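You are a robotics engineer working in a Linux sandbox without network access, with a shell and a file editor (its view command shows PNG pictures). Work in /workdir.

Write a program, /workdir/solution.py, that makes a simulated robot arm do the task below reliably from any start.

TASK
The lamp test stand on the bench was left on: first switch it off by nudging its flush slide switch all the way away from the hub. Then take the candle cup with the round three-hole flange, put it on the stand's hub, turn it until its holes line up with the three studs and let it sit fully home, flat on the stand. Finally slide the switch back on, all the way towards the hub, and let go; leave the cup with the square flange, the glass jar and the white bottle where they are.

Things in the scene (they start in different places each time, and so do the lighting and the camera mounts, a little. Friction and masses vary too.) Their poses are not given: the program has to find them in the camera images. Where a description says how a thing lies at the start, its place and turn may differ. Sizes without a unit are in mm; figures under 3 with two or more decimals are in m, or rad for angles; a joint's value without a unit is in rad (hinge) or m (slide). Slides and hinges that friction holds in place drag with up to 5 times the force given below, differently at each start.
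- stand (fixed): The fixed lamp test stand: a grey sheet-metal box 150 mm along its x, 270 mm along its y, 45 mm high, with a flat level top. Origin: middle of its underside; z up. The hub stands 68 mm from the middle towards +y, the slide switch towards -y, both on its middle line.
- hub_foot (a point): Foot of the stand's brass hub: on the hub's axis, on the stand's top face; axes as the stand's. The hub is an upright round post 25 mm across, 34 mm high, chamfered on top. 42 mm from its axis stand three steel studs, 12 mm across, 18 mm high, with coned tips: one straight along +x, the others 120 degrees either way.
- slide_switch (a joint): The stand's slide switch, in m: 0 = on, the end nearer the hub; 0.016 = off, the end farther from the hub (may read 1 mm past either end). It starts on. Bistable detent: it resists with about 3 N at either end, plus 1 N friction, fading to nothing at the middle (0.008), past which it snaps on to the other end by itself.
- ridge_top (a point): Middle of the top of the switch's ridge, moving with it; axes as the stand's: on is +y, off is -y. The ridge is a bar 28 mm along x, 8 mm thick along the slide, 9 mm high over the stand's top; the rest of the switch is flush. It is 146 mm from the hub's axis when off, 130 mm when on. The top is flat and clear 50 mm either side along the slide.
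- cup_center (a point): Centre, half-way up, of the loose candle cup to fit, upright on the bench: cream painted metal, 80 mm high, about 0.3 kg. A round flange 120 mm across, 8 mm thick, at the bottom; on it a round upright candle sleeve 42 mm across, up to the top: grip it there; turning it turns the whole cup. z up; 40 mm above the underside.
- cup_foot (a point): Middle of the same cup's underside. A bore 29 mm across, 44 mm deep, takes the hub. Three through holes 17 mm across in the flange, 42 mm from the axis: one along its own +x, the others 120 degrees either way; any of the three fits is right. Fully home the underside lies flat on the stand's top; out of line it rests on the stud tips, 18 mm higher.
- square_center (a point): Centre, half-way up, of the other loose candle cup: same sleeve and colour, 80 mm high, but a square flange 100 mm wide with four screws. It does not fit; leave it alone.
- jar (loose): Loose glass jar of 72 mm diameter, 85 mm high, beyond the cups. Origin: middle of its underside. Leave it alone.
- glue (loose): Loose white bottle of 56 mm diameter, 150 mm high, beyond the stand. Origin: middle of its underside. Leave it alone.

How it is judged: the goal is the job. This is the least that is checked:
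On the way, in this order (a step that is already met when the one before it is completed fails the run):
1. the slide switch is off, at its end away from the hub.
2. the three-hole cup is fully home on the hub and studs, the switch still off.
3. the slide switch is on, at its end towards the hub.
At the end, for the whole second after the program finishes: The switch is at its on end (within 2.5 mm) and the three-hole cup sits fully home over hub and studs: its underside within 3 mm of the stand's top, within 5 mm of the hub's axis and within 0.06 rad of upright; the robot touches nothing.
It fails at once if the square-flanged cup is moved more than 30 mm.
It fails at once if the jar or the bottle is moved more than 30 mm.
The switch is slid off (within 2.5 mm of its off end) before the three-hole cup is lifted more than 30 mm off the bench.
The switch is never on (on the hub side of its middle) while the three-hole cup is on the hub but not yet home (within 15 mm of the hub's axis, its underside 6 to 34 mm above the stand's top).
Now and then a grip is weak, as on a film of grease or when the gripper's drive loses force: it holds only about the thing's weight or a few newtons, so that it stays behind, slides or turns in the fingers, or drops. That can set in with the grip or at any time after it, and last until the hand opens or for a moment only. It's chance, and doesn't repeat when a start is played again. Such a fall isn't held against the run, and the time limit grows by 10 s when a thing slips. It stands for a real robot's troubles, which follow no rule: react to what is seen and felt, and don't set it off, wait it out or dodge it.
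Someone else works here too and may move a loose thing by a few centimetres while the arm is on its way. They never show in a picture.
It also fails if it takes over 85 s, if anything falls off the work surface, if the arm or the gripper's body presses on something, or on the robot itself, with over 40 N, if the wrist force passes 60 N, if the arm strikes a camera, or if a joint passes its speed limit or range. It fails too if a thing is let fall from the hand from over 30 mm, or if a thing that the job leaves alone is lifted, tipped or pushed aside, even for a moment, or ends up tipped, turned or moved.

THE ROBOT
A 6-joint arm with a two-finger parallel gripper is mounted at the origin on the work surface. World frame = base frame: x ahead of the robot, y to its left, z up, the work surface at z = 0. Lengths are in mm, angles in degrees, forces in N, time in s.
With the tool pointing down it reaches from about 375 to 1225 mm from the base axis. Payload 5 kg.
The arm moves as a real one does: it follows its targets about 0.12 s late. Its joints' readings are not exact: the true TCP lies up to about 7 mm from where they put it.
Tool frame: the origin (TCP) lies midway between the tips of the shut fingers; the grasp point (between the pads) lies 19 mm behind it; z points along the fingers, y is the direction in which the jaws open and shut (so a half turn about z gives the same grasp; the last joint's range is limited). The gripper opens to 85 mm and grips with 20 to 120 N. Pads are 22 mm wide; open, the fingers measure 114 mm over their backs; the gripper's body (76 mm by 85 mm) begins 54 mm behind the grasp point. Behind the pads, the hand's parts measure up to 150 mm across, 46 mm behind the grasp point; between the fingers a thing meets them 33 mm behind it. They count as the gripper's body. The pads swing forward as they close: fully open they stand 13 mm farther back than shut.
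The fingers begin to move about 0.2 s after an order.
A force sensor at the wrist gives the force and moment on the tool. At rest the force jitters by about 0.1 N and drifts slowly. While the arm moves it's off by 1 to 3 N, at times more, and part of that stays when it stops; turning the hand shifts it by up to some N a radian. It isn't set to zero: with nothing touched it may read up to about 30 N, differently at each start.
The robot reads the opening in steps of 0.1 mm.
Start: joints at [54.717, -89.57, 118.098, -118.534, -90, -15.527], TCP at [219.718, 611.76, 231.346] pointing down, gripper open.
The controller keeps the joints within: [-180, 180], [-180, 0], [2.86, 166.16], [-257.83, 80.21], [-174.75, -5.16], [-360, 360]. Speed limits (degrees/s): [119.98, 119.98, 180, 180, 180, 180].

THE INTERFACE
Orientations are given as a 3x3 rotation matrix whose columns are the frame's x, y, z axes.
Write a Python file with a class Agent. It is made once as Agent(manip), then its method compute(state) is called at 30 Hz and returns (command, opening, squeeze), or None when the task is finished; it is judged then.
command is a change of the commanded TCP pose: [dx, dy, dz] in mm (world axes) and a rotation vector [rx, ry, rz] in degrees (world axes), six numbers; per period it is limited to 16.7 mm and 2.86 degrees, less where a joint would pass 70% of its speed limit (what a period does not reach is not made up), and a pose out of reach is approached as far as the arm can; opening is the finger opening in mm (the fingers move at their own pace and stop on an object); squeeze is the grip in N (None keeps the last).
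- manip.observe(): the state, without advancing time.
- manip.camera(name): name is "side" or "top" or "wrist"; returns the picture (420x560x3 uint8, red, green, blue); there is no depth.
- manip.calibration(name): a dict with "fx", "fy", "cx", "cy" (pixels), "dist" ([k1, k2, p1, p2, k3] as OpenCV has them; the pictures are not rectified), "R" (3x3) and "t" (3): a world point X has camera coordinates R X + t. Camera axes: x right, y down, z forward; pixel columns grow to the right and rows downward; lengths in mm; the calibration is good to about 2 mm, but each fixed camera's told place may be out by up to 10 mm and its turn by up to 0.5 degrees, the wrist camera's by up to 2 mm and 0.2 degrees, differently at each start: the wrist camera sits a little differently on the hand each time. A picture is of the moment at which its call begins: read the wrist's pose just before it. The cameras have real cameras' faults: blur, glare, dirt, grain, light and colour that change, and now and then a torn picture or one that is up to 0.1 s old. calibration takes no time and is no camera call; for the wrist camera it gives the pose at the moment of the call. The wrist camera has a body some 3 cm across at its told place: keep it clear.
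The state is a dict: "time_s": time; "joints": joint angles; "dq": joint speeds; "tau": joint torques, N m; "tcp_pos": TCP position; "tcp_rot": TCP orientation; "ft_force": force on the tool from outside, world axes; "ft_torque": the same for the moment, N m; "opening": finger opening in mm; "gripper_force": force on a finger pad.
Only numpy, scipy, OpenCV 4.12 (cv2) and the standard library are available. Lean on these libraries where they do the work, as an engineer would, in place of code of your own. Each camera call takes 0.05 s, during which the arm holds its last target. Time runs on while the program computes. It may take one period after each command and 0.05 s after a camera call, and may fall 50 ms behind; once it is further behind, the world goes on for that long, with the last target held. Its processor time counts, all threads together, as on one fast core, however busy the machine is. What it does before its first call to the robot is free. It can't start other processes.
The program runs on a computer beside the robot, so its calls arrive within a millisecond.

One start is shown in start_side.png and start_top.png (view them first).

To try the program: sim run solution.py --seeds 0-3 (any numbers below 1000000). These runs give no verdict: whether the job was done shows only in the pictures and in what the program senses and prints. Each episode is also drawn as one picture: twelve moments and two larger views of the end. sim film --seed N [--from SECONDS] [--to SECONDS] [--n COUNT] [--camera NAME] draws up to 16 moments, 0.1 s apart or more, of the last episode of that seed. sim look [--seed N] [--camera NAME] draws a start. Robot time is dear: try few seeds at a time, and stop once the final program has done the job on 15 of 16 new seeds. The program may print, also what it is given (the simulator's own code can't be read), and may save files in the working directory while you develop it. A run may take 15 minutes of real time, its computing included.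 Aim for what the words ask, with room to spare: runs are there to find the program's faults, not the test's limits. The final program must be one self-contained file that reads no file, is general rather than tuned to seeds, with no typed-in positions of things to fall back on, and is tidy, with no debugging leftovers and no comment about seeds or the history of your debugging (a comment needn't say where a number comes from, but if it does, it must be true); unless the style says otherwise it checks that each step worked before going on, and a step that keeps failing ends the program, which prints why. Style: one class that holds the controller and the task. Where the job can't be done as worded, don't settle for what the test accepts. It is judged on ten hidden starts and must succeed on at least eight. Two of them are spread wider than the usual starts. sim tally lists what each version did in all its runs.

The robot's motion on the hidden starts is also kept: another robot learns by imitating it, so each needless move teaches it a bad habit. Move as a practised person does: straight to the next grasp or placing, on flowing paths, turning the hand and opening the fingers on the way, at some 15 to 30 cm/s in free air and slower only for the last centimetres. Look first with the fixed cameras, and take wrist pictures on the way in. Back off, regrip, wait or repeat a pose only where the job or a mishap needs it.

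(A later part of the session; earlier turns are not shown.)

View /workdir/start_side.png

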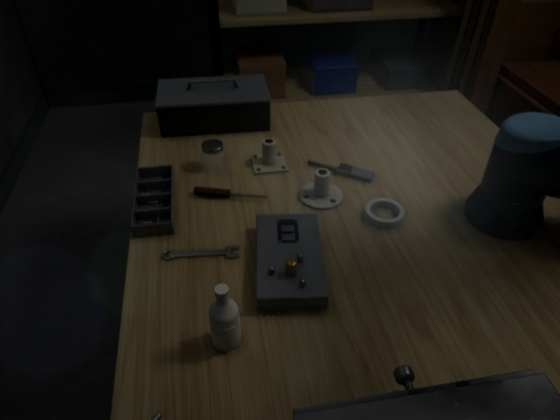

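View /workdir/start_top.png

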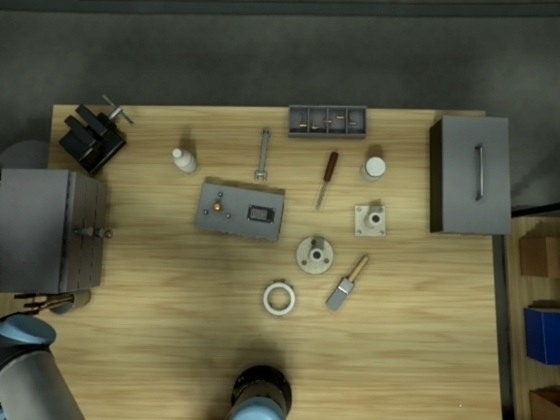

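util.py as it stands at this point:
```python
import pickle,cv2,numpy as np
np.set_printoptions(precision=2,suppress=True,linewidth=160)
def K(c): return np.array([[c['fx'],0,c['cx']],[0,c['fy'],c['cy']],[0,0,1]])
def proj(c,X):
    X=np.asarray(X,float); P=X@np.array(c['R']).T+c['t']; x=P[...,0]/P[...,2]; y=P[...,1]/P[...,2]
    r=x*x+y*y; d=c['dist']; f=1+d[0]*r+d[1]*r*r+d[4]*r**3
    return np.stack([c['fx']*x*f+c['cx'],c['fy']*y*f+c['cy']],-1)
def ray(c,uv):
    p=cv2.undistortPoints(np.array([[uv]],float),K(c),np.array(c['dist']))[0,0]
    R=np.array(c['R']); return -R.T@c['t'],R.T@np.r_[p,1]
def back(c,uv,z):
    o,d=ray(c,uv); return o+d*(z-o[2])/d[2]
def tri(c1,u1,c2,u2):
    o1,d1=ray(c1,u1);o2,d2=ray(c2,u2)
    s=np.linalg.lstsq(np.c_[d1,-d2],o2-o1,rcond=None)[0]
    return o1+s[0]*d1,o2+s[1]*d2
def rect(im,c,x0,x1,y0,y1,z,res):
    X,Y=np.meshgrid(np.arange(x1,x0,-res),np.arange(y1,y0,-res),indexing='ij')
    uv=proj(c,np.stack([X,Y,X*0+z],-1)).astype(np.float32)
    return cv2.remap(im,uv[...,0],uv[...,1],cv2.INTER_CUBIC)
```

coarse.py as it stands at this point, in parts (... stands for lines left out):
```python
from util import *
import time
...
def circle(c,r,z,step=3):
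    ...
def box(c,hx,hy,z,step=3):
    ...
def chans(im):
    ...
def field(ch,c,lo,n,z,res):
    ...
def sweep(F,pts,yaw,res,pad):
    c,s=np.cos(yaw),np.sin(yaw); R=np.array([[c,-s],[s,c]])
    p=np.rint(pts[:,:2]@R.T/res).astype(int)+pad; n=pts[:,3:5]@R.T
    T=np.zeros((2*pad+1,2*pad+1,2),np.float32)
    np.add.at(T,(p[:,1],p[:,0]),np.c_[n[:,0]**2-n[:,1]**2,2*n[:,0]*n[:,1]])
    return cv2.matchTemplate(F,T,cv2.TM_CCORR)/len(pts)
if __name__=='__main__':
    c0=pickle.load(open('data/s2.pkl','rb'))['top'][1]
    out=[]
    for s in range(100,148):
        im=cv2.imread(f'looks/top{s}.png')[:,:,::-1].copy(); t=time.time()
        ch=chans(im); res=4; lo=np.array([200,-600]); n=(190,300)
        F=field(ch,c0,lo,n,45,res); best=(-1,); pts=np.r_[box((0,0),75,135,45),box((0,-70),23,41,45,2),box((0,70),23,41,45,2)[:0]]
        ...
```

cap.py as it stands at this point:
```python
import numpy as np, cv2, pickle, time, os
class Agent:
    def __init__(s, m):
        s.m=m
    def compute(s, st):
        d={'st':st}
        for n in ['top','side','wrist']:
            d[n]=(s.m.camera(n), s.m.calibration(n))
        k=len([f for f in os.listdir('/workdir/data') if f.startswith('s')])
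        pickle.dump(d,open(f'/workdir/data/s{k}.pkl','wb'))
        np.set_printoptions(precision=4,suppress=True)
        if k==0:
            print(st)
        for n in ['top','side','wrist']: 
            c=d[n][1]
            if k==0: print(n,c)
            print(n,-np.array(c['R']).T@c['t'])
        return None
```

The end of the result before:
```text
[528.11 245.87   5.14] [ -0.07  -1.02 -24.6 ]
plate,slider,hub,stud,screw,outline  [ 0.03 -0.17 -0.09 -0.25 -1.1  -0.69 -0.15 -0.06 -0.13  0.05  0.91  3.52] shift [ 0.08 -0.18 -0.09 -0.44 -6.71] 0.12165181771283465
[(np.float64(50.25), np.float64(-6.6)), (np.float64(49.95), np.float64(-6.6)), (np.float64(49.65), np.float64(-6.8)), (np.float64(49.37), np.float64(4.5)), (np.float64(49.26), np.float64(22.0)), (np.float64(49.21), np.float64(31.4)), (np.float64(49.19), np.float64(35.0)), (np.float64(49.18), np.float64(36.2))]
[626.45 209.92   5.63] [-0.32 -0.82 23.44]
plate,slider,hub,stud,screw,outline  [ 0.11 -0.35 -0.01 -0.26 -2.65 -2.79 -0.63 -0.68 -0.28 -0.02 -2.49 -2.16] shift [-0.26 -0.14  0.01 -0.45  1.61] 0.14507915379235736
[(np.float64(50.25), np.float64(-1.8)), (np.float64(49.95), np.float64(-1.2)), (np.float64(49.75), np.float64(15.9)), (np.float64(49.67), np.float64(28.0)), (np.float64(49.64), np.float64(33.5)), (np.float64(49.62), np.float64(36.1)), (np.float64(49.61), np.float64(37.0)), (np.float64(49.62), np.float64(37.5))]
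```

```bash
cd /workdir; cat > solution.py <<'E'
"""Lamp test stand: switch off, seat the three-hole candle cup, switch on.

The stand and the cup are found by matching 3-D edge models to the pictures:
roughly with the fixed cameras, then finely with the wrist camera on the way in.
Poses are 4x4 matrices in mm. The stand's frame has its origin at the foot of
the hub and the cup's in its underside, so the two coincide when the cup is home.
"""
from collections import deque
from types import SimpleNamespace

import cv2
import numpy as np
from scipy.interpolate import interp1d
from scipy.optimize import lsq_linear
from scipy.spatial.transform import Rotation

cv2.setNumThreads(1)
norm = np.linalg.norm

# Stand and cup (mm).
STAND_TOP, HUB_HEIGHT, STUD_HEIGHT = 45.0, 34.0, 18.0
RIDGE_Y, RIDGE_HALF, PLATE_Y = -130.0, 4.0, -138.0
SWITCH_ON, SWITCH_OFF = 0.0, 16.0
CUP_HEIGHT, FLANGE_TOP = 80.0, 8.0
THIRDS = np.radians([0, 120, 240])

# Hand (mm, N).
TIP_HALF = 7.0          # half the thickness of the shut fingertips
NUDGE_HEIGHT = 4.5      # fingertips over the stand's top while sliding the switch
GRIP_HEIGHT = 40.0      # TCP over the cup's underside
CARRY_HEIGHT = 110.0    # cup's underside over the bench
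OPEN, EMPTY, SQUEEZE = 72.0, 33.0, 25.0

# Motion (mm, rad, s).
PERIOD = 1 / 30
CRUISE, ACCEL, TURN_RATE = 260.0, 600.0, np.radians(65)
MAX_STEP, MAX_TURN = 14.0, np.radians(2.8)
INNER_REACH = 385.0
PICTURE_AGE = 0.1       # the oldest a picture can be

SEEN = 0.5              # edge support from which a fit is believed


def pose(xyz=(0, 0, 0), rotvec=(0, 0, 0)):
    T = np.eye(4)
    T[:3, :3] = Rotation.from_rotvec(rotvec).as_matrix()
    T[:3, 3] = xyz
    return T


def turn(angle):
    return pose(rotvec=(0, 0, angle))


def moved(T, step):
    """T after a step [shift, rotation vector] in world axes about its own origin."""
    out = pose(T[:3, 3] + step[:3], step[3:])
    out[:3, :3] = out[:3, :3] @ T[:3, :3]
    return out


def difference(A, B):
    """The step that takes B to A."""
    return np.r_[A[:3, 3] - B[:3, 3], Rotation.from_matrix(A[:3, :3] @ B[:3, :3].T).as_rotvec()]


def place(T, points):
    return np.asarray(points, float) @ T[:3, :3].T + T[:3, 3]


def limited(vector, size):
    return vector * min(1.0, size / max(norm(vector), 1e-9))


def smoothstep(u):
    u = np.clip(u, 0, 1)
    return u * u * (3 - 2 * u)


def nearest_turn(poses, reference):
    return min(poses, key=lambda T: norm(difference(T, reference)[3:]))


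DOWN = pose(rotvec=(np.pi, 0, 0))
UP = np.array([0.0, 0.0, 1.0])


# Edge models: rows of [point, tangent, weight].

def line(a, b, step, weight=1.0):
    a, b = np.array(a, float), np.array(b, float)
    n = int(norm(b - a) / step)
    points = a + np.outer((np.arange(n) + 0.5) / n, b - a)
    return np.c_[points, np.tile([*(b - a) / norm(b - a), weight], (n, 1))]


def rectangle(y, half_x, half_y, z, step, weight=1.0):
    corners = [(sx * half_x, y + sy * half_y, z) for sx, sy in ((1, 1), (-1, 1), (-1, -1), (1, -1))]
    return np.vstack([line(corners[i - 1], corners[i], step, weight) for i in range(4)])


def circle(x, y, z, radius, n, weight=1.0):
    angle = np.arange(n) * 2 * np.pi / n
    c, s = np.cos(angle), np.sin(angle)
    return np.c_[x + radius * c, y + radius * s, z + 0 * c, -s, c, 0 * c, weight + 0 * c]


BOLT_CIRCLE = [(42 * np.cos(a), 42 * np.sin(a)) for a in THIRDS]
STAND_FACE = np.vstack([rectangle(-68, 74.5, 134.5, -1.5, 7, 0.3),   # rounded, so trusted less
                        rectangle(PLATE_Y, 25, 42.8, 0.3, 3)])
STAND = np.vstack([STAND_FACE, circle(0, 0, HUB_HEIGHT, 7.5, 16, 0.4)]
                  + [circle(x, y, STUD_HEIGHT, 2.7, 10) for x, y in BOLT_CIRCLE]
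                  + [circle(x, PLATE_Y + y, 0.6, 2.9, 6) for x in (-21, 21) for y in (-38, 38)]
                  + [line((x, PLATE_Y - 15, 0.3), (x, PLATE_Y + 15, 0.3), 4) for x in (-15, 15)])
FLANGE = circle(0, 0, FLANGE_TOP, 60, 96)
HOLES = np.vstack([circle(x, y, FLANGE_TOP, 8.5, 18) for x, y in BOLT_CIRCLE])
SOCKET = circle(0, 0, CUP_HEIGHT, 12, 28)
CUP = np.vstack([FLANGE, HOLES, SOCKET])
CUP_SLICES = np.array([(0, 62), (FLANGE_TOP, 62)] + [(z, 23) for z in range(10, 81, 10)], float)


class Agent:
    """The controller and the task. Steps are generators that yield once a period."""

    def __init__(self, manip):
        self.manip = manip
        self.task = self.run()
        self.state = self.commanded = self.target = None
        self.velocity = np.zeros(3)
        self.opening = OPEN
        self.trail = deque(maxlen=15)       # recent (time, hand pose, commanded position)
        self.last_picture = -np.inf
        self.stand = self.cup = None        # world poses
        self.stand_sightings, self.cup_sightings = [], []
        self.held = None                    # the cup's pose in the hand
        self.switch = None                  # last reading of the slide

    # ------------------------------------------------------------ controller

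    def compute(self, state):
        self.state = state
        if self.commanded is None:
            self.commanded, self.target = self.hand, self.hand
        self.trail.append((state["time_s"], self.hand, self.commanded[:3, 3]))
        self.resynchronise()
        try:
            next(self.task)
        except StopIteration:
            return None
        except RuntimeError as reason:
            self.say(f"giving up: {reason}")
            return None
        step = difference(self.target, self.commanded)
        step = np.r_[limited(step[:3], MAX_STEP), limited(step[3:], MAX_TURN)]
        self.commanded = moved(self.commanded, step)
        return np.r_[step[:3], np.degrees(step[3:])], self.opening, SQUEEZE

    def resynchronise(self):
        """If the arm has come to rest short of its command, part of a step was dropped."""
        still = len(self.trail) == self.trail.maxlen and np.ptp([p for *_, p in self.trail], axis=0).max() < 0.1
        if still and norm(difference(self.hand, self.commanded)[:3]) > 2:
            self.commanded = self.hand

    @property
    def hand(self):
        T = pose(self.state["tcp_pos"])
        T[:3, :3] = self.state["tcp_rot"]
        return T

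    @property
    def force(self):
        return np.array(self.state["ft_force"])

    @property
    def bench(self):
        """Height of the bench in the arm's own readings."""
        return self.stand[2, 3] - STAND_TOP

    def now(self):
        return self.manip.observe()["time_s"]

    def say(self, text):
        print(f"{self.now():5.1f} s  {text}")

    def lay_path(self, corners, end):
        """Points along a path from the current target; corners are (point, cut before, cut after)."""
        knots = [self.target[:3, 3]] + [c[0] for c in corners] + [end]
        cuts = [(0, 0)] + [c[1:] for c in corners] + [(0, 0)]
        legs = [b - a for a, b in zip(knots, knots[1:])]
        legs = [leg / max(norm(leg), a[1] + b[0], 1e-6) for leg, a, b in zip(legs, cuts, cuts[1:])]
        u = np.linspace(0, 1, 40)[:, None]
        bends = [knots[i] - legs[i - 1] * cuts[i][0] * (1 - u) ** 2 + legs[i] * cuts[i][1] * u ** 2
                 for i in range(1, len(knots) - 1)]
        points = np.vstack([knots[0], *bends, end])
        along = np.r_[0, np.cumsum(norm(np.diff(points, axis=0), axis=1) + 1e-6)]
        s = np.linspace(0, along[-1], max(int(along[-1]), 8))
        points = interp1d(along, points, axis=0)(s)
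        radius = norm(points[:, :2], axis=1)
        inner = min(INNER_REACH, radius[0], radius[-1])
        points[:, :2] *= (np.maximum(radius, inner) / radius)[:, None]
        return s, points

    def travel(self, goal, corners=(), crawl=(0, 30), turning=(0, 0), gate=0.0, cleared=None):
        """Lead the target along a rounded path to goal(), which may move meanwhile.

        Yields the distance left. The last crawl[0] mm are taken at crawl[1] mm/s. The
        hand turns between turning[0] mm after the start and turning[1] mm before the
        end. It stops gate mm before the end unless it is in line and cleared() holds.
        """
        start, end = self.target, goal()
        s, points = self.lay_path(corners, end[:3, 3])
        length, ds = s[-1], s[1]
        spin = difference(end, start)[3:]
        first, last = min(turning[0], 0.3 * length), max(length - turning[1], 0.6 * length)
        share = smoothstep((s - first) / (last - first))
        bend = norm(np.gradient(np.gradient(points, ds, axis=0), ds, axis=0), axis=1)
        limit = np.minimum.reduce([
            np.full_like(s, CRUISE),
            np.sqrt(1.5 * ACCEL / (bend + 1e-6)),
            TURN_RATE / (norm(spin) * np.gradient(share, ds) + 1e-6),
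            crawl[1] + 3 * np.maximum(length - s - crawl[0], 0)])
        for i in range(len(s) - 2, -1, -1):
            limit[i] = min(limit[i], np.sqrt(limit[i + 1] ** 2 + 2 * ACCEL * ds))
        path = interp1d(s, np.c_[points, np.outer(share, spin), share], axis=0)

        done, speed, passed, waited = 0.0, 0.0, cleared is None, 0.0
        eased, shift = np.zeros(6), np.zeros(6)
        clock = self.now() - PERIOD
        while True:
            dt = min(self.now() - clock, 2.5 * PERIOD)
            clock = self.now()
            wanted = difference(goal(), end)
            gain = 1 - np.exp(-dt / 0.08)
            change = gain * (wanted - eased)
            eased += np.r_[limited(change[:3], 120 * dt), limited(change[3:], 0.5 * TURN_RATE * dt)]
            shift += gain * (eased - shift)
            lag = norm((wanted - shift)[:3]) + 50 * norm((wanted - shift)[3:])
            go = passed or (lag < 2.5 and cleared())
            stop = length if go else max(length - gate, done)
            speed = min(speed + ACCEL * dt, np.interp(done + 0.5 * speed * dt, s, limit),
                        np.sqrt(ACCEL * (stop - done)), max(MAX_STEP / dt, 0.8 * CRUISE))
            done = min(done + speed * dt, stop)
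            passed = go and done > length - gate
            waited += dt * (done == stop and not go)
            here = path(done)
            target = moved(start, np.r_[here[:3] - start[:3, 3], here[3:6]])
            target = moved(target, here[6] * shift)
            self.velocity = (target[:3, 3] - self.target[:3, 3]) / dt
            self.target = target
            yield length - done
            if waited > 1.5 or (done == length and go and lag < 1):
                self.velocity = np.zeros(3)
                return

    def go_to(self, end, **options):
        for _ in self.travel(lambda: end, **options):
            yield

    def shift_by(self, offset, speed=30):
        yield from self.go_to(moved(self.target, np.r_[offset, 0, 0, 0]), crawl=(0, speed))

    def brake(self):
        while norm(self.velocity) > 1:
            self.velocity -= limited(self.velocity, 2 * ACCEL * PERIOD)
            self.target = moved(self.target, np.r_[self.velocity * PERIOD, 0, 0, 0])
            yield

    def relieve(self):
        """Cancel the part of the command that the arm has not yet carried out."""
        self.target, self.velocity = self.hand, np.zeros(3)

    def wait(self, seconds, until=lambda: False):
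        deadline = self.now() + seconds
        while self.now() < deadline and not until():
            yield

    def arch(self, end, height, rise, fall):
        """Corners for going up to a height, across, and down to end."""
        start = self.target[:3, 3]
        across = 0.5 * norm((end - start)[:2])
        corners = [(np.r_[end[:2], height], min(across, 90), fall)]
        if start[2] < height - 10 and across > 10:
            corners.insert(0, (np.r_[start[:2], height], rise, min(across, 70)))
        return corners

    # ---------------------------------------------------------------- vision

    def picture(self, name="wrist"):
        """A picture as brightness and blueness, with what is needed to project into it."""
        self.state = self.manip.observe()
        cal = self.manip.calibration(name)
        image = cv2.GaussianBlur(self.manip.camera(name).astype(np.float32), (0, 0), 0.7)
        self.last_picture = self.state["time_s"]
        grey, blue = cv2.split(cv2.transform(image, np.float32([[0.3, 0.5, 0.2], [-1.2, 0, 1.2]])))
        level = float(grey.mean()) + 2
        R, t = np.array(cal["R"]), np.array(cal["t"])
        times = [entry[0] for entry in self.trail]
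        steps = np.array([difference(entry[1], self.hand) for entry in list(self.trail)[-6:]])
        back = [np.interp(self.last_picture - PICTURE_AGE, times[-6:], column) for column in steps.T]
        return SimpleNamespace(
            pixels=cv2.merge([grey / level, blue / (grey + 0.3 * level)]),
            R=R, t=t, eye=-R.T @ t, dist=cal["dist"], wrist=name == "wrist",
            focal=np.array([cal["fx"], cal["fy"]]), centre=np.array([cal["cx"], cal["cy"]]),
            hand=self.hand, earlier_hand=moved(self.hand, np.array(back)), opening=self.state["opening"])

    def picture_due(self, interval):
        return self.now() - self.last_picture >= interval

    @staticmethod
    def project(view, points):
        p = points @ view.R.T + view.t
        xy = p[..., :2] / np.maximum(p[..., 2:], 1)
        r2 = np.minimum((xy * xy).sum(-1, keepdims=True), 2)
        k1, k2, _, _, k3 = view.dist
        return view.centre + view.focal * xy * (1 + r2 * (k1 + r2 * (k2 + r2 * k3)))

    @staticmethod
    def sample(view, uv):
        return cv2.remap(view.pixels, uv.astype(np.float32), None, cv2.INTER_LINEAR,
                         borderMode=cv2.BORDER_REPLICATE)

    @staticmethod
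    def in_view(view, uv):
        """Which pixels lie in the picture and are not covered by the hand."""
        u, v = np.abs(uv[..., 0] - view.centre[0]), uv[..., 1]
        free = (u < view.centre[0] - 4) & (np.abs(v - view.centre[1]) < view.centre[1] - 4)
        if view.wrist:
            gap = 1.25 * view.opening - 10
            finger = (v > 256) & (u > gap) & (u < gap + 42 + 0.7 * (v - 256))
            free &= ~(finger | (v > 315) & (u > gap) | (v > 395))
        return free

    @staticmethod
    def behind_cup(view, points, cup):
        local = np.linalg.inv(cup)
        p, eye = place(local, points)[:, None], place(local, view.eye)
        u = (CUP_SLICES[:, 0] - p[..., 2]) / (eye[2] - p[..., 2])
        radius = norm(p[..., :2] + u[..., None] * (eye[:2] - p[..., :2]), axis=-1)
        return ((u > 0.001) & (radius < CUP_SLICES[:, 1])).any(1)

    def outline(self, view, model, T, cup):
        """A posed model's world points, pixels, pixel normals and weights (0 where hidden)."""
        points = place(T, model[:, :3])
        uv = self.project(view, points)
        along = self.project(view, points + 0.1 * model[:, 3:6] @ T[:3, :3].T) - uv
        normal = np.c_[along[:, 1], -along[:, 0]] / (norm(along, axis=1, keepdims=True) + 1e-9)
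        visible = self.in_view(view, uv)
        if cup is not None:
            visible &= ~self.behind_cup(view, points, cup)
        return points, uv, normal, model[:, 6] * visible

    def support(self, view, model, T, cup=None):
        """How well the picture's edges run along the model's (up to 1), and the share in view."""
        _, uv, normal, weight = self.outline(view, model, T, cup)
        along = normal[:, ::-1] * (1, -1)
        values = self.sample(view, uv[:, None] + np.stack([normal, -normal, along, -along], 1))
        across, beside = ((values[:, 0::2] - values[:, 1::2]) ** 2).sum(2).T
        agree = (across - beside) / (across + beside + 0.0012)
        total = model[:, 6].sum()
        return weight @ agree / max(weight.sum(), 0.15 * total), weight.sum() / total

    def fit(self, view, model, guess, cup=None, tilt=0.02, widths=(5, 3.5, 2.5, 1.7, 1.2, 1.2)):
        """Pull a model onto the nearest edges. Returns its pose and that pose's covariance."""
        prior = np.diag(1 / np.array([20, 20, 20 if view.wrist else 3, tilt, tilt, 0.1]) ** 2)
        offsets = np.arange(-13.0, 14.0)
        rows, T = np.arange(len(model)), guess
        for width in widths:
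            width *= 1 if view.wrist else 0.6
            points, uv, normal, weight = self.outline(view, model, T, T if model is CUP else cup)
            profile = self.sample(view, uv[:, None] + offsets[:, None] * normal[:, None])
            edge = norm(profile[:, 2:] - profile[:, :-2], axis=2)
            mid = edge[:, 1:-1]
            peaks = mid * (mid >= edge[:, 2:]) * (mid >= edge[:, :-2])
            j = np.argmax(peaks * np.exp(-0.5 * (offsets[2:-2] / width) ** 2), axis=1) + 1
            a, b, c = edge[rows, j - 1], edge[rows, j], edge[rows, j + 1]
            miss = offsets[j + 1] + np.clip(0.5 * (a - c) / (a - 2 * b + c - 1e-9), -0.5, 0.5)

            p = points @ view.R.T + view.t
            depth = np.maximum(p[:, 2:], 1)
            slope = normal * view.focal / depth
            slope = np.c_[slope, -(slope * p[:, :2] / depth).sum(1)] @ view.R
            J = np.c_[slope, np.cross(points - T[:3, 3], slope)]
            pull, step = prior @ difference(guess, T), np.zeros(6)
            for _ in range(3):
                w = weight * b / (b + 0.08) / (1 + (2 * (miss - J @ step) / width) ** 2)
                information = J.T @ (J * w[:, None]) + prior
                step = np.linalg.solve(information, J.T @ (w * miss) + pull)
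            T = moved(T, step)
        return T, np.linalg.inv(information)

    def edge_field(self, view, centre, half, height, cell):
        """Doubled edge directions on a level plane, sampled on a grid around centre."""
        x, y = (c + cell * np.arange(-n, n + 1) for c, n in zip(centre, half))
        grid = np.dstack(np.broadcast_arrays(x[None], y[:, None], height))
        uv = self.project(view, grid)
        flat = cv2.GaussianBlur(self.sample(view, uv), (0, 0), 0.6)
        gx, gy = cv2.Sobel(flat, -1, 1, 0), cv2.Sobel(flat, -1, 0, 1)
        xx, yy, xy = (m[..., 0] + m[..., 1] for m in (gx * gx, gy * gy, gx * gy))
        energy, free = xx + yy, self.in_view(view, uv)
        typical = np.median(energy[free]) if free.any() else 0
        energy += 3 * cv2.blur(np.minimum(energy, 4 * typical), (15, 15)) + 1e-4
        return cv2.GaussianBlur(cv2.merge([(xx - yy) / energy * free, 2 * xy / energy * free]), (0, 0), 0.6)

    @staticmethod
    def sweep(field, points, tangents, cell, pad):
        """Edge support for a set of points at every shift over a field."""
        column, row = (np.rint(points[:, :2] / cell).astype(int) + pad).T
        tx, ty = tangents[:, 0], tangents[:, 1]
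        template = np.zeros((2 * pad + 1, 2 * pad + 1, 2), np.float32)
        np.add.at(template, (row, column), np.c_[ty * ty - tx * tx, -2 * tx * ty])
        return cv2.matchTemplate(field, template, cv2.TM_CCORR) / len(points)

    @staticmethod
    def peaks(scores, cell, count):
        """The best (score, shift from the middle) of a sweep."""
        scores, found = scores.copy(), []
        for _ in range(count):
            _, score, _, at = cv2.minMaxLoc(scores)
            found.append((score, cell * (np.array(at) - np.array(scores.shape[::-1]) // 2)))
            cv2.circle(scores, at, 3, -1, -1)
        return found

    def search_stand(self, view, around, reach, turns, cell, count):
        """Look for the stand within reach of a pose. Returns (support, pose, covariance)."""
        pad = int(156 / cell) + 1
        middle = place(around, (0, -68, 0))
        field = self.edge_field(view, middle[:2], [int(r / cell) + pad for r in reach], middle[2], cell)
        guesses = []
        for angle in turns:
            T = turn(angle) @ around
            T[:3, 3] = T[:3, :3] @ (0, 68, 0)
            scores = self.sweep(field, place(T, STAND_FACE[:, :3]), STAND_FACE[:, 3:6] @ T[:3, :3].T, cell, pad)
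            guesses += [(score, moved(T, np.r_[middle + np.r_[shift, 0], 0, 0, 0]))
                        for score, shift in self.peaks(scores, cell, min(count, 2))]
        guesses.sort(key=lambda guess: -guess[0])
        return max((self.match(view, STAND, T) for _, T in guesses[:count]), key=lambda m: m[0])

    def search_cup(self, view, around, reach, cell=3.0, count=2, tilt=0.02):
        """Look for the cup within reach of a pose. Returns (support, pose, covariance)."""
        scores = 0
        for ring, pad, weight in ((FLANGE, int(63 / cell) + 1, 1.0), (SOCKET, int(15 / cell) + 1, 0.5)):
            points = place(around, ring[:, :3])
            middle = points.mean(0)
            field = self.edge_field(view, middle[:2], [int(r / cell) + pad for r in reach], middle[2], cell)
            ring_scores = self.sweep(field, points - middle, ring[:, 3:6] @ around[:3, :3].T, cell, pad)
            scores += weight * (cv2.dilate(ring_scores, np.ones((3, 3))) if ring is SOCKET else ring_scores)
        matches = []
        for _, shift in self.peaks(scores, cell, count):
            T = moved(around, np.r_[shift, 0, 0, 0, 0])
            matches.append(self.match(view, CUP, self.line_up_holes(view, T, tilt), tilt=tilt))
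        return max(matches, key=lambda m: m[0])

    def line_up_holes(self, view, T, tilt):
        T, _ = self.fit(view, np.vstack([FLANGE, SOCKET]), T, T, tilt, widths=(6, 4, 2.5, 1.5))
        turned = [T @ turn(a) for a in np.radians(np.arange(-60, 60, 3))]
        scores = np.array([np.prod(self.support(view, HOLES, option, T)) for option in turned])
        return turned[np.argmax(2 * scores + np.roll(scores, 1) + np.roll(scores, -1))]

    def match(self, view, model, guess, cup=None, tilt=0.02):
        """Fit a model and rate the fit. Returns (support, pose, covariance)."""
        T, covariance = self.fit(view, model, guess, cup, tilt)
        if model is CUP:
            (rim, shown), (holes, _) = (self.support(view, part, T, T) for part in (FLANGE, HOLES))
            score = min(rim, holes + 0.1)
        else:
            score, shown = self.support(view, model, T, cup)
        return score * min(1.0, shown / 0.3), T, covariance

    @staticmethod
    def fuse(sightings, view, T, covariance):
        """Add a wrist sighting of a still thing and return the pose that suits them all.

        Each picture's age is an unknown of the fit. Sightings from far away count
        less, since the error of the arm's readings changes from place to place.
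        """
        if_stale = difference(view.earlier_hand @ np.linalg.inv(view.hand) @ T, T)
        sightings.append((T, covariance, if_stale, view.hand[:3, 3]))
        del sightings[:-10]
        n = len(sightings)
        A, b = np.zeros((7 * n, 6 + n)), np.zeros(7 * n)
        for i, (seen, spread, stale, where) in enumerate(sightings):
            blur = 0.3 + 0.008 * norm(where - view.hand[:3, 3]) + 0.04 * norm(stale[:3])
            total = spread + np.diag((blur * np.array([1, 1, 1, 0.005, 0.005, 0.005])) ** 2)
            whiten = np.linalg.inv(np.linalg.cholesky(total))
            A[7 * i:7 * i + 6, :6], A[7 * i:7 * i + 6, 6 + i] = whiten, -whiten @ stale
            b[7 * i:7 * i + 6] = whiten @ difference(seen, T)
            A[7 * i + 6, 6 + i], b[7 * i + 6] = 1.5, -1.0       # most pictures are fresh
        bounds = np.r_[[-np.inf] * 6, [0] * n], np.r_[[np.inf] * 6, [1] * n]
        weight = np.ones(7 * n)
        for _ in range(3):
            x = lsq_linear(A * weight[:, None], b * weight, bounds, method="bvls").x
            misfit = norm((A @ x - b).reshape(n, 7)[:, :6], axis=1)
            weight = np.repeat(1 / np.hypot(1, misfit / 3), 7)
        return moved(T, x[:6])

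    def watch_stand(self, view):
        """Refine the stand's pose, and read the switch, from a wrist picture."""
        cup = view.hand @ self.held if self.held is not None else self.cup
        if self.support(view, STAND, self.stand, cup)[1] < 0.3:
            return
        best = self.match(view, STAND, self.stand, cup)
        if best[0] < SEEN + 0.1 and self.held is None and len(self.stand_sightings) < 3:
            found = self.search_stand(view, self.stand, (36, 36), np.radians([-2.5, 0, 2.5]), 3.0, 1)
            best = max(best, found, key=lambda m: m[0])
        self.debug("stand", view, best)
        if best[0] >= SEEN:
            self.stand = self.fuse(self.stand_sightings, view, *best[1:])
            self.switch = self.read_switch(view, best[1], cup)

    def read_switch(self, view, stand, cup):
        """The slide's position, from the slider's two ends and four grooves; None if unclear."""
        step = 0.25
        y = np.arange(-38, 38, step)
        grid = np.dstack(np.broadcast_arrays(np.linspace(-11, 11, 12)[:, None], PLATE_Y + y, 0.3))
        points = place(stand, grid)
        uv = self.project(view, points)
        free = self.in_view(view, uv) & ~self.behind_cup(view, points.reshape(-1, 3), cup).reshape(12, -1)

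        def detail(rows):
            return cv2.GaussianBlur(rows, (13, 1), 2) - cv2.GaussianBlur(rows, (49, 1), 8)

        seen = detail(np.log(self.sample(view, uv)[..., 0] + 0.1))
        seen = (seen * free).sum(0) / np.maximum(free.sum(0), 3)
        slides = np.arange(SWITCH_ON - 2, SWITCH_OFF + 2.1, step)
        off_ridge = np.abs(PLATE_Y + y - RIDGE_Y + slides[:, None])
        grooves = np.abs(np.abs(off_ridge - 17.5) - 3) < 0.6
        expected = detail(((off_ridge < 25.2) & ~grooves).astype(np.float32))
        used = (free.sum(0) >= 3) & (off_ridge > 11) & (off_ridge < 29)
        scores = (expected * seen * used).sum(1) / (
            norm(expected * (off_ridge > 11), axis=1) ** 0.3 * norm(expected * used, axis=1) ** 0.7
            * norm(seen * used, axis=1) + 1e-6)
        self.debug("switch", view, (scores.max(), slides[scores.argmax()]))
        return slides[scores.argmax()] if scores.max() > 0.6 else None

    def watch_cup(self, view):
        """Follow the free-standing cup in a wrist picture. Returns whether it was seen."""
        if self.support(view, FLANGE, self.cup, self.cup)[1] < 0.5:
            return False
        best = self.match(view, CUP, self.cup)
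        if best[0] < SEEN + 0.1:
            best = max(best, self.search_cup(view, self.cup, (75, 75), count=1), key=lambda m: m[0])
        self.debug("cup", view, best)
        if best[0] < SEEN:
            return False
        jump = difference(best[1], self.cup)
        motion = norm(difference(view.earlier_hand, view.hand)[:2])
        if norm(jump[:2]) > 2 + motion or abs(jump[5]) > 0.15:
            self.cup_sightings.clear()
        self.cup = self.fuse(self.cup_sightings, view, *best[1:])
        return True

    def watch_held_cup(self, view):
        """Measure how the cup sits in the fingers. Returns whether it was seen."""
        guess = view.hand @ self.held
        best = self.match(view, CUP, guess)
        if best[0] < SEEN + 0.1:
            slid = max((guess @ pose((0, 0, z)) for z in np.arange(-42, 20, 2.0)),
                       key=lambda T: self.support(view, FLANGE, T, T)[0])
            found = self.match(view, CUP, self.line_up_holes(view, slid, 0.1), tilt=0.1)
            best = max(best, found, key=lambda m: m[0])
        self.debug("held", view, best)
        if best[0] < SEEN:
            return False
        change = difference(best[1], guess)
        steady = norm(change[:3]) < 1 and norm(change[3:]) < 0.02
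        self.held = np.linalg.inv(view.hand) @ moved(guess, change * (0.5 if steady else 1))
        return True

    def debug(self, *args):
        pass

    # ------------------------------------------------------------------ task

    def run(self):
        self.survey()
        yield from self.set_switch(SWITCH_OFF, self.way_out())
        for _ in range(5):
            if (yield from self.pick_cup()) and (yield from self.carry_cup()) and (yield from self.seat_cup()):
                break
            raise RuntimeError("mishap")
        yield from self.set_switch(SWITCH_ON)
        yield from self.shift_by(40 * UP - 4 * self.stand[:3, 1], speed=100)
        self.say("done")

    def survey(self):
        """Find the stand and the cup with the fixed cameras."""
        middle, reach = (575, -50), (300, 500)
        stands, cups = [], []
        for name in ("top", "side", "top", "side"):
            view = self.picture(name)
            stands.append(self.search_stand(view, pose((*middle, STAND_TOP)), reach,
                                            np.radians(np.arange(0, 360, 5)), 5.0, 5))
            cups.append(self.search_cup(view, pose((*middle, 0)), reach, count=3))
            stand, cup = (max(found, key=lambda m: m[0]) for found in (stands, cups))
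            self.debug("survey", view, (stands[-1], cups[-1]))
            if stand[0] > 0.4 and cup[0] > 0.45:
                break
        if min(stand[0], cup[0]) < 0.25:
            raise RuntimeError("the fixed cameras do not show both the stand and the three-hole cup")
        self.stand, self.cup = (pose((*T[:2, 3], z), (0, 0, np.arctan2(T[1, 0], T[0, 0])))
                                for T, z in ((stand[1], STAND_TOP), (cup[1], 0)))

    def way_out(self):
        """A corner that swings the hand round the base, clear of the furniture it starts beside."""
        start = self.target[:3, 3]
        return [(place(turn(np.radians(-14)), start) * (0.82, 0.82, 1) + 30 * UP, 120, 120)]

    def over_stand(self, y, z):
        """The hand pointing down at a place on the stand's middle line, jaws along the slide."""
        options = [self.stand @ pose((0, y, z), (0, 0, a)) @ DOWN for a in (0, np.pi)]
        return nearest_turn(options, DOWN)

    def set_switch(self, wanted, lead_in=None):
        """Push the ridge to one end with the shut fingertips, and see that it got there."""
        side = 1 if wanted == SWITCH_OFF else -1        # the side of the ridge to push on
        stroke = SWITCH_OFF + 5

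        def pushed():
            return self.over_stand(RIDGE_Y - wanted + side * (RIDGE_HALF + TIP_HALF + 2), NUDGE_HEIGHT)

        def cleared():
            return self.state["opening"] < 1 and len(self.stand_sightings) >= 3

        low = pushed()[:3, 3] + side * stroke * self.stand[:3, 1]
        if lead_in:
            corners = lead_in + [(low + 105 * UP, 130, 70)]
        else:
            corners = self.arch(low, self.stand[2, 3] + CUP_HEIGHT + 35, 25, 70)
        rest = self.force
        for left in self.travel(pushed, corners + [(low, 5, 4)], crawl=(stroke + 4, 28),
                                turning=(0, stroke + 70), gate=stroke + 20, cleared=cleared):
            if self.hand[2, 3] > self.stand[2, 3] + CUP_HEIGHT - 15:
                self.opening = 0
            yield
            if left > stroke + 20:
                rest = self.force
            elif norm(self.force - rest) > 16:
                self.say("bump")
                self.relieve()
                break
            if stroke + 3 < left < 330 and self.picture_due(0.2):
                self.watch_stand(self.picture())
        for _ in range(5):
            yield from self.wait(0.1)
            self.watch_stand(self.picture())
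            self.say(f"switch {self.switch} {self.force - rest}")
            if self.switch is not None and abs(self.switch - wanted) <= 1:
                return
            if self.switch is not None:
                yield from self.shift_by(-side * min(abs(self.switch - wanted), 2) * self.stand[:3, 1], speed=8)
        raise RuntimeError("switch")

    def pick_cup(self):
        heading = nearest_turn([self.cup @ turn(a) @ DOWN for a in THIRDS], self.over_stand(0, 0))
        spin = difference(heading, self.cup @ DOWN)[5]
        last_seen = -np.inf

        def grip():
            T = self.cup @ pose((0, 0, GRIP_HEIGHT)) @ DOWN
            return moved(pose(T[:3, 3]) @ heading_rot, np.r_[0, 0, 0, np.cross(heading[:3, 2], T[:3, 2])])

        def cleared():
            return self.now() - last_seen < 0.45 and len(self.cup_sightings) >= 2 and self.state["opening"] > OPEN - 5

        heading_rot = heading.copy()
        heading_rot[:3, 3] = 0
        corners = self.arch(grip()[:3, 3], self.bench + 140, 60, 45)
        for left in self.travel(grip, corners, turning=(25, 65), gate=50, cleared=cleared):
            if self.hand[2, 3] > self.stand[2, 3] + 10:
                self.opening = OPEN
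            yield
            if 35 < left < 260 and self.picture_due(0.2) and self.watch_cup(self.picture()):
                last_seen = self.now()
        self.opening = 0
        yield from self.wait(1.2, lambda: self.state["gripper_force"] > 0.6 * SQUEEZE)
        self.held = np.linalg.inv(self.hand) @ self.cup
        self.say(f"grip {self.state['opening']}")
        return self.state["opening"] > EMPTY

    def seated(self, height):
        return nearest_turn([self.stand @ pose((0, 0, height), (0, 0, a)) @ np.linalg.inv(self.held)
                             for a in THIRDS], self.over_stand(0, 0))

    def carry_cup(self):
        corners = self.arch(self.seated(0)[:3, 3], self.bench + CARRY_HEIGHT + GRIP_HEIGHT, 55, 22)
        rest = self.force
        for left in self.travel(lambda: self.seated(3), corners, crawl=(HUB_HEIGHT, 28), turning=(50, 55),
                                gate=HUB_HEIGHT + 2, cleared=lambda: True):
            yield
            if self.state["opening"] < EMPTY:
                self.say("dropped")
                return False
            if left > HUB_HEIGHT + 2:
                rest = self.force
                if self.picture_due(0.25):
                    view = self.picture()
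                    self.watch_held_cup(view)
                    if left < 150:
                        self.watch_stand(view)
            elif norm(self.force - rest) > 10:
                self.say(f"blocked {left} {self.force - rest}")
                self.relieve()
                return False
        self.rest = rest
        return True

    def seat_cup(self):
        for _ in range(50):
            if (self.force - self.rest)[2] > 4:
                break
            self.target = moved(self.target, np.r_[-6 * PERIOD * self.stand[:3, 2], 0, 0, 0])
            yield
        self.relieve()
        view = self.picture()
        self.watch_held_cup(view)
        self.cup, self.held = self.hand @ self.held, None
        self.say(f"seated {difference(self.cup, self.stand)}")
        self.opening = OPEN
        yield from self.wait(1, lambda: self.state["opening"] > 50)
        return True
E
cat > hook.py <<'E'


import pickle, time as _time
np.set_printoptions(precision=2, suppress=True, linewidth=170)
_Base = Agent
class _M:
    def __init__(s, m): s.m = m; s.last = None
    def observe(s): return s.m.observe()
    def calibration(s, n): return s.m.calibration(n)
    def camera(s, n):
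        s.last = s.m.camera(n); return s.last
class Agent(_Base):
    def __init__(s, m):
        super().__init__(_M(m)); s.log = []; s.ev = []; s.msgs=[]; s.id=None
    def say(s, t):
        s.msgs.append((s.now(),t)); super().say(t)
    def debug(s, kind, view, best):
        v = dict(vars(view)); v.pop('pixels')
        s.ev.append(dict(kind=kind, t=s.last_picture, view=v, im=s.manip.last, best=best, stand=s.stand, cup=s.cup, held=s.held))
    def dump(s):
        pickle.dump((s.log, s.ev, s.msgs), open('/workdir/data/r%s.pkl' % s.id, 'wb'))
    def compute(s, st):
        if s.id is None:
            s.id = '%d' % (abs(s.manip.calibration('top')['t'][0]*1000+s.manip.calibration('top')['t'][1]*1000) % 10000); print('id', s.id)
        t0=_time.process_time()
        try: r = super().compute(st)
        except Exception:
            s.dump(); raise
        s.log.append((st, s.commanded.copy(), s.opening, _time.process_time()-t0))
        if r is None or norm(st['ft_force']-s.log[0][0]['ft_force'])>45: s.dump()
        return r
E
cat > test_survey.py <<'E'
from util import *
import solution as S, time
c0=pickle.load(open('data/s2.pkl','rb'))
class M:
    def observe(s): return c0['st']
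    def calibration(s,n): return s.c
    def camera(s,n): return s.im
def run(im,c,name):
    m=M();m.c=c;m.im=im;a=S.Agent(m);a.state=c0['st'];a.trail.append((0,a.hand,0))
    v=a.picture(name);t=time.time()
    st=a.search_stand(v,S.pose((575,-50,45)),(300,500),np.radians(np.arange(0,360,5)),5.,5);t1=time.time()
    cu=a.search_cup(v,S.pose((575,-50,0)),(300,500),count=3)
    y=lambda T:np.degrees(np.arctan2(T[1,0],T[0,0]))
    print('%.2f'%st[0],st[1][:3,3],'%.1f'%y(st[1]),'| %.2f'%cu[0],cu[1][:3,3],'%.0f'%y(cu[1]),'%.2f %.2f'%(t1-t,time.time()-t1))
    im=cv2.resize(im,None,fx=3,fy=3,interpolation=cv2.INTER_CUBIC)
    for u in a.project(v,S.place(cu[1],S.HOLES[:,:3])): cv2.circle(im,(int(u[0]*3+1.5),int(u[1]*3+1.5)),0,(255,0,0))
    u=(a.project(v,cu[1][:3,3])*3).astype(int); return im[u[1]-75:u[1]+75,u[0]-75:u[0]+75,::-1]
out=[run(cv2.imread(f'looks/top{s}.png')[:,:,::-1].copy(),c0['top'][1],'top') for s in range(100,148)]
for k in range(4):
    d=pickle.load(open(f'data/s{k}.pkl','rb'))
    for n in ('top','side'): out.append(run(*d[n],n))
cv2.imwrite('v.png',np.vstack([np.hstack(out[i:i+8]) for i in range(0,56,8)]))
E
export OMP_NUM_THREADS=1; python3 test_survey.py
```

View /workdir/v.png

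```text
0.57 [587.12 148.03  45.99] -23.6 | 0.91 [ 524.   -339.75    1.23] 18 0.33 0.10
0.67 [459.12 134.71  46.22] 4.5 | 0.88 [ 400.37 -326.48   -0.48] -53 0.36 0.09
0.63 [439.21 220.03  46.2 ] -11.0 | 0.83 [ 418.11 -473.78    0.85] 45 0.35 0.09
0.58 [465.07 162.37  45.24] 20.3 | 0.92 [ 528.11 -343.46   -0.45] -36 0.31 0.08
0.71 [567.39 202.37  45.57] -20.3 | 0.89 [ 470.14 -198.9     0.72] -53 0.32 0.08
0.53 [570.49 278.58  43.76] 1.9 | 0.85 [488.7  -55.69  -1.42] -59 0.29 0.08
0.54 [538.64 303.52  46.02] -3.0 | 0.89 [ 498.67 -282.34    0.06] 53 0.30 0.09
0.61 [492.41 159.44  45.06] 11.9 | 0.81 [ 401.99 -173.25   -1.96] -24 0.31 0.08
0.55 [638.99 138.59  45.33] -6.5 | 0.92 [ 458.75 -262.94   -0.53] 6 0.32 0.09
0.69 [483.89 346.23  46.01] -6.9 | 0.88 [ 461.99 -314.17    0.63] -37 0.33 0.08
0.69 [494.62 332.48  45.46] -0.7 | 0.83 [592.28 -79.24  -1.27] -8 0.32 0.10
0.69 [371.29 221.45  45.69] 8.9 | 0.84 [ 557.75 -383.57   -1.96] 35 0.31 0.08
0.60 [448.94 287.79  45.25] -22.4 | 0.88 [603.47 -33.45   1.71] 54 0.32 0.09
0.72 [509.64 112.27  44.65] 7.0 | 0.94 [ 522.77 -305.39   -0.66] -18 0.30 0.08
0.51 [424.2  206.83  45.3 ] 10.6 | 0.95 [ 366.65 -327.58    0.31] -17 0.32 0.08
0.58 [550.94 224.74  44.99] 17.5 | 0.93 [ 453.51 -229.69   -1.06] -57 0.31 0.08
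0.39 [324.47 341.57  45.97] 24.3 | 0.91 [ 475.42 -262.09    3.15] 27 0.31 0.10
0.61 [495.43 228.32  46.52] -6.4 | 0.92 [ 582.42 -307.01   -0.35] 53 0.31 0.09
0.57 [486.83 174.63  45.61] -16.5 | 0.92 [ 403.8  -251.77   -0.79] -1 0.32 0.10
0.70 [463.87 322.34  45.75] -17.0 | 0.89 [ 466.43 -416.24   -0.09] 15 0.31 0.08
0.61 [640.62 274.16  46.02] 9.6 | 0.93 [ 586.83 -374.7     0.94] 44 0.32 0.12
0.51 [467.46 257.38  45.54] 5.0 | 0.89 [ 607.28 -119.3    -0.69] 17 0.34 0.08
0.56 [490.16 290.66  46.1 ] -14.9 | 0.95 [ 527.07 -442.34    2.62] -0 0.33 0.10
0.55 [454.62 137.71  46.23] -15.8 | 0.93 [ 497.77 -205.53    0.44] -34 0.35 0.08
0.68 [557.   165.83  45.09] 13.7 | 0.86 [ 596.52 -322.98   -0.1 ] -5 0.34 0.09
0.55 [609.83 122.1   45.38] -16.5 | 0.89 [ 468.07 -394.67   -1.32] 26 0.29 0.08
0.60 [385.11 327.79  45.87] 25.3 | 0.82 [ 473.03 -422.2    -0.68] -1 0.33 0.08
0.57 [377.3  239.93  46.05] 22.4 | 0.92 [ 476.54 -128.7     0.2 ] 54 0.31 0.09
0.72 [573.75 267.88  44.26] -3.3 | 0.81 [515.38 -64.96  -1.54] -51 0.37 0.09
0.68 [411.74 186.88  45.94] 19.8 | 0.87 [ 431.98 -129.53   -0.61] 49 0.32 0.08
0.49 [528.51 107.37  46.15] -5.6 | 0.88 [ 534.09 -457.39    1.82] 3 0.36 0.11
0.67 [495.25 173.84  44.26] -15.5 | 0.93 [ 608.12 -127.3    -1.48] -49 0.36 0.08
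0.54 [562.02 293.34  44.83] 21.1 | 0.86 [ 562.79 -390.31   -1.58] 19 0.32 0.09
0.48 [500.26 323.58  46.15] 6.4 | 0.87 [ 500.23 -249.82    1.03] 57 0.34 0.10
0.59 [422.52 154.32  45.56] 16.2 | 0.89 [ 422.16 -243.56   -0.98] -46 0.32 0.08
0.55 [368.38 230.08  45.52] 24.9 | 0.94 [ 545.96 -251.89    0.42] -14 0.33 0.09
0.53 [431.38 159.01  46.01] -4.8 | 0.93 [ 488.49 -413.52    0.7 ] 33 0.33 0.09
0.61 [508.   111.99  44.92] 7.2 | 0.76 [ 507.7  -247.35   -1.13] 28 0.32 0.09
0.57 [521.9  167.04  45.69] 22.1 | 0.88 [ 628.62 -331.7    -1.2 ] 27 0.32 0.09
0.53 [544.98 334.5   44.58] -21.1 | 0.92 [ 355.88 -195.82    0.87] 30 0.32 0.08
0.55 [588.12 294.82  44.29] -15.2 | 0.94 [ 492.81 -354.18   -1.35] -56 0.31 0.09
0.53 [592.18 184.63  46.21] -16.3 | 0.90 [ 476.74 -436.99    0.04] -46 0.31 0.08
0.50 [517.47 130.36  45.9 ] 23.1 | 0.93 [ 569.82 -210.86    0.98] -57 0.30 0.11
0.69 [511.17 303.03  44.83] 9.0 | 0.91 [ 464.39 -303.62    1.82] 33 0.33 0.08
0.56 [541.   180.41  44.76] -18.7 | 0.75 [ 554.01 -319.54    0.18] -12 0.33 0.08
0.57 [509.63 276.06  45.6 ] -13.5 | 0.90 [ 474.33 -438.69    2.66] 8 0.35 0.08
0.59 [605.38 102.26  43.64] -7.1 | 0.95 [ 468.05 -397.92   -0.61] 4 0.31 0.08
0.67 [473.15 255.83  45.49] 3.9 | 0.86 [ 443.14 -203.74   -1.35] 51 0.35 0.09
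0.54 [480.51 121.63  45.13] -20.6 | 0.89 [ 597.91 -380.1    -1.21] 46 0.32 0.08
0.62 [488.23 133.85  44.29] -21.0 | 0.84 [ 602.75 -365.29   -0.77] 46 0.35 0.09
0.62 [588.61 280.83  44.66] 23.5 | 0.93 [ 577.73 -297.44   -1.79] 58 0.33 0.09
0.64 [595.12 269.67  43.97] 22.9 | 0.91 [ 581.71 -310.57   -0.87] 58 0.32 0.08
0.60 [485.08 273.42  44.35] 4.0 | 0.88 [ 529.51 -111.09   -1.49] -34 0.30 0.09
0.74 [488.3  282.59  45.03] 4.0 | 0.93 [ 531.36 -104.51    1.07] -35 0.31 0.08
0.57 [557.76 308.38  44.96] -24.8 | 0.91 [ 480.99 -116.64   -1.66] -42 0.33 0.08
0.78 [552.92 311.44  43.15] -24.6 | 0.91 [ 479.61 -109.69   -1.42] -42 0.32 0.10
```

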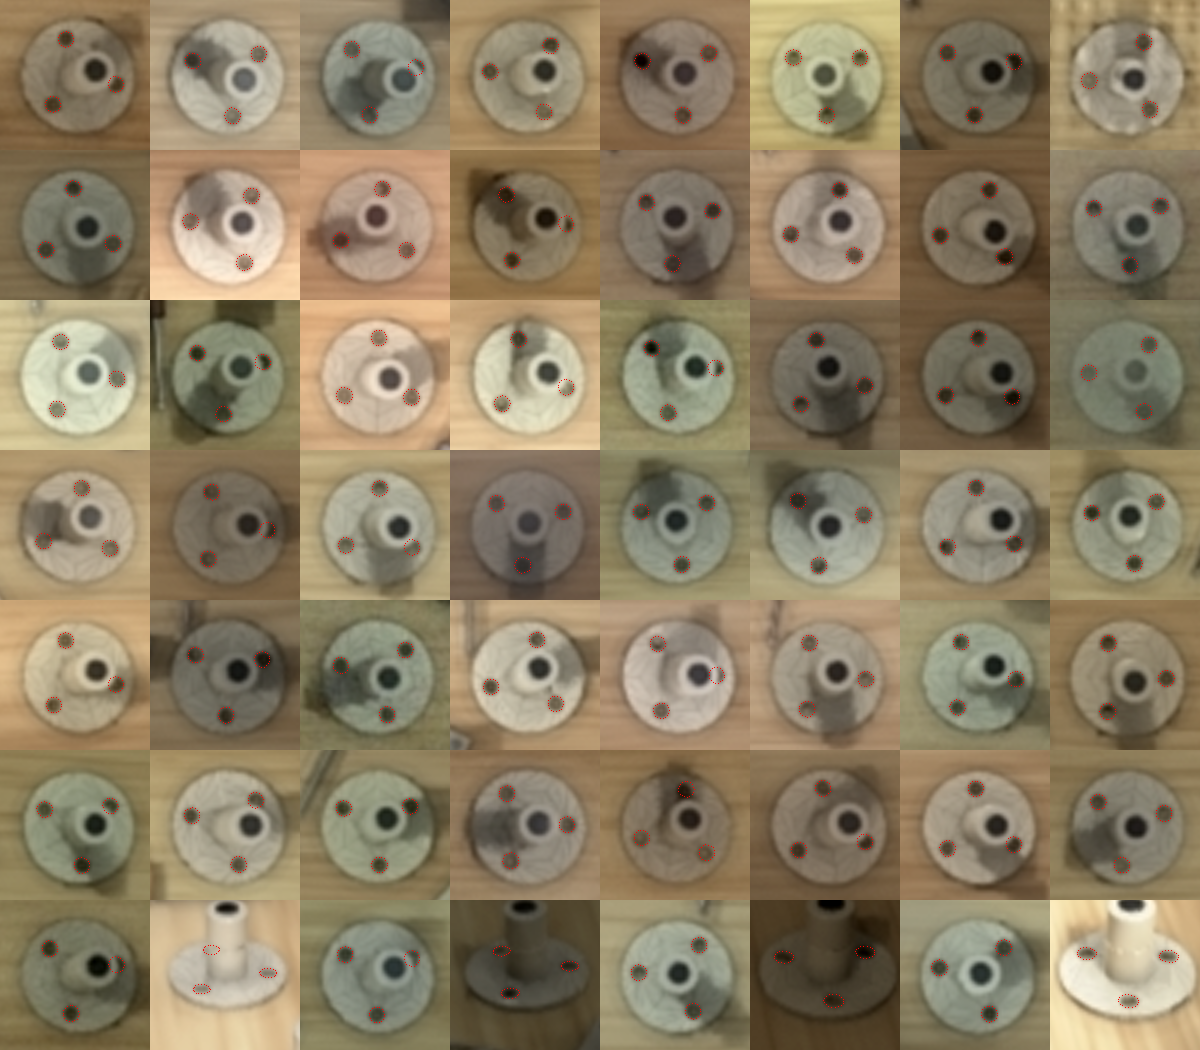

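```bash
cd /workdir; cat > an.py <<'E'
from util import *
import sys, solution as S
from types import SimpleNamespace as NS
def vec(T): return np.r_[T[:3,3],np.degrees(S.Rotation.from_matrix(T[:3,:3]).as_rotvec())]
def load(i): return pickle.load(open(f'data/r{i}.pkl','rb'))
def draw(e):
    im=e['im'].copy(); im=np.clip(im*max(1,90/im.mean()),0,255).astype(np.uint8); v=NS(**e['view'])
    if e['kind'] in('stand','cup','held'):
        m=S.STAND if e['kind']=='stand' else S.CUP
        uv=S.Agent.project(v,S.place(e['best'][1],m[:,:3])); ok=S.Agent.in_view(v,uv)
        for u,o in zip(uv,ok): cv2.circle(im,tuple(np.rint(u).astype(int).tolist()),1,(255,0,0) if o else (0,0,255),-1)
        cv2.putText(im,'%s %.1f s=%.2f'%(e['kind'],e['t'],e['best'][0]),(5,20),0,.7,(0,255,0),2)
    return im[:,:,::-1]
def sheet(ims,n=4,f='v.png'):
    ims=list(ims)
    while len(ims)%n: ims.append(ims[0]*0)
    cv2.imwrite(f,np.vstack([np.hstack(ims[i:i+n]) for i in range(0,len(ims),n)]))
if __name__=='__main__':
    log,ev,msgs=load(sys.argv[1])
    for e in ev:
        b=e['best'];k=e['kind']
        if k=='survey': print(k,b[0][0],vec(b[0][1]),b[1][0],vec(b[1][1]))
        elif k=='switch': print('      switch',np.round(b,2))
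        else:
            T=b[1] if k!='held' else S.DOWN@np.linalg.inv(e['view']['hand'])@b[1]
            print('%5.2f'%e['t'],k,'%.2f'%b[0],vec(T),'hand',e['view']['hand'][:3,3],'prev',vec(e[k] if k!='held' else S.DOWN@e[k]))
    if len(sys.argv)>2:
        t0,t1=map(float,sys.argv[2:4]); f0=None
        for st,c,op,dt in log:
            if t0<=st['time_s']<=t1:
                if f0 is None:f0=st['ft_force']
                print('%.2f'%st['time_s'],c[:3,3],st['tcp_pos'],st['ft_force']-f0,'%.1f %.1f %.0fms'%(st['opening'],st['gripper_force'],dt*1e3))
    E=[e for e in ev if e['kind'] in('stand','cup','held')]
    sheet([draw(E[i]) for i in np.unique(np.linspace(0,len(E)-1,16).astype(int))])
E
cat solution.py hook.py > dev.py; sim run dev.py --seeds 0-1
```

```text
seed 0: stopped at 4.51 s: the program stopped with an error, or used up its computing time (4.51 s, 0.29 s of it while the program computed)
  peaks (forces smoothed over 0.04 s; joint_speed as a share of its limit): {'wrist_N': 6.54, 'joint_speed': 0.25}
  printed:
    Traceback (most recent call last):
      File "/workdir/dev.py", line 746, in compute
        try: r = super().compute(st)
                 ~~~~~~~~~~~~~~~^^^^
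      File "/workdir/dev.py", line 147, in compute
        next(self.task)
        ~~~~^^^^^^^^^^^
      File "/workdir/dev.py", line 576, in run
        yield from self.set_switch(SWITCH_OFF, self.way_out())
      File "/workdir/dev.py", line 650, in set_switch
        yield from self.shift_by(-side * min(abs(self.switch - wanted), 2) * self.stand[:3, 1], speed=8)
      File "/workdir/dev.py", line 260, in shift_by
        yield from self.go_to(moved(self.target, np.r_[offset, 0, 0, 0]), crawl=(0, speed))
      File "/workdir/dev.py", line 256, in go_to
        for _ in self.travel(lambda: end, **options):
                 ~~~~~~~~~~~^^^^^^^^^^^^^^^^^^^^^^^^
      File "/workdir/dev.py", line 238, in travel
        go = passed or (lag < 2.5 and cleared())
                                      ~~~~~~~^^
    TypeError: 'NoneType' object is not callable
    id 4963
      4.5 s  switch 12.5 [1.   2.77 0.48]
seed 1: stopped at 17.20 s: the program stopped with an error, or used up its computing time (17.2 s, 0.3 s of it while the program computed)
  peaks (forces smoothed over 0.04 s; joint_speed as a share of its limit): {'wrist_N': 13.93, 'joint_speed': 0.28}
  printed:
    Traceback (most recent call last):
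      File "/workdir/dev.py", line 746, in compute
        try: r = super().compute(st)
                 ~~~~~~~~~~~~~~~^^^^
      File "/workdir/dev.py", line 147, in compute
        next(self.task)
        ~~~~^^^^^^^^^^^
      File "/workdir/dev.py", line 581, in run
        yield from self.set_switch(SWITCH_ON)
      File "/workdir/dev.py", line 650, in set_switch
        yield from self.shift_by(-side * min(abs(self.switch - wanted), 2) * self.stand[:3, 1], speed=8)
      File "/workdir/dev.py", line 260, in shift_by
        yield from self.go_to(moved(self.target, np.r_[offset, 0, 0, 0]), crawl=(0, speed))
      File "/workdir/dev.py", line 256, in go_to
        for _ in self.travel(lambda: end, **options):
                 ~~~~~~~~~~~^^^^^^^^^^^^^^^^^^^^^^^^
      File "/workdir/dev.py", line 238, in travel
        go = passed or (lag < 2.5 and cleared())
                                      ~~~~~~~^^
    TypeError: 'NoneType' object is not callable
    id 2430
      4.8 s  switch 15.75 [0.01 1.51 1.42]
      8.5 s  grip 41.4
     13.8 s  seated [ 0.06  0.43  0.68  0.   -0.    0.  ]
     17.2 s  switch 2.75 [-0.02 -0.65  0.12]
seed 0 drawn, picture: /workdir/pics/film_9_0.png
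seed 1 drawn, picture: /workdir/pics/film_9_1.png
2 run
```

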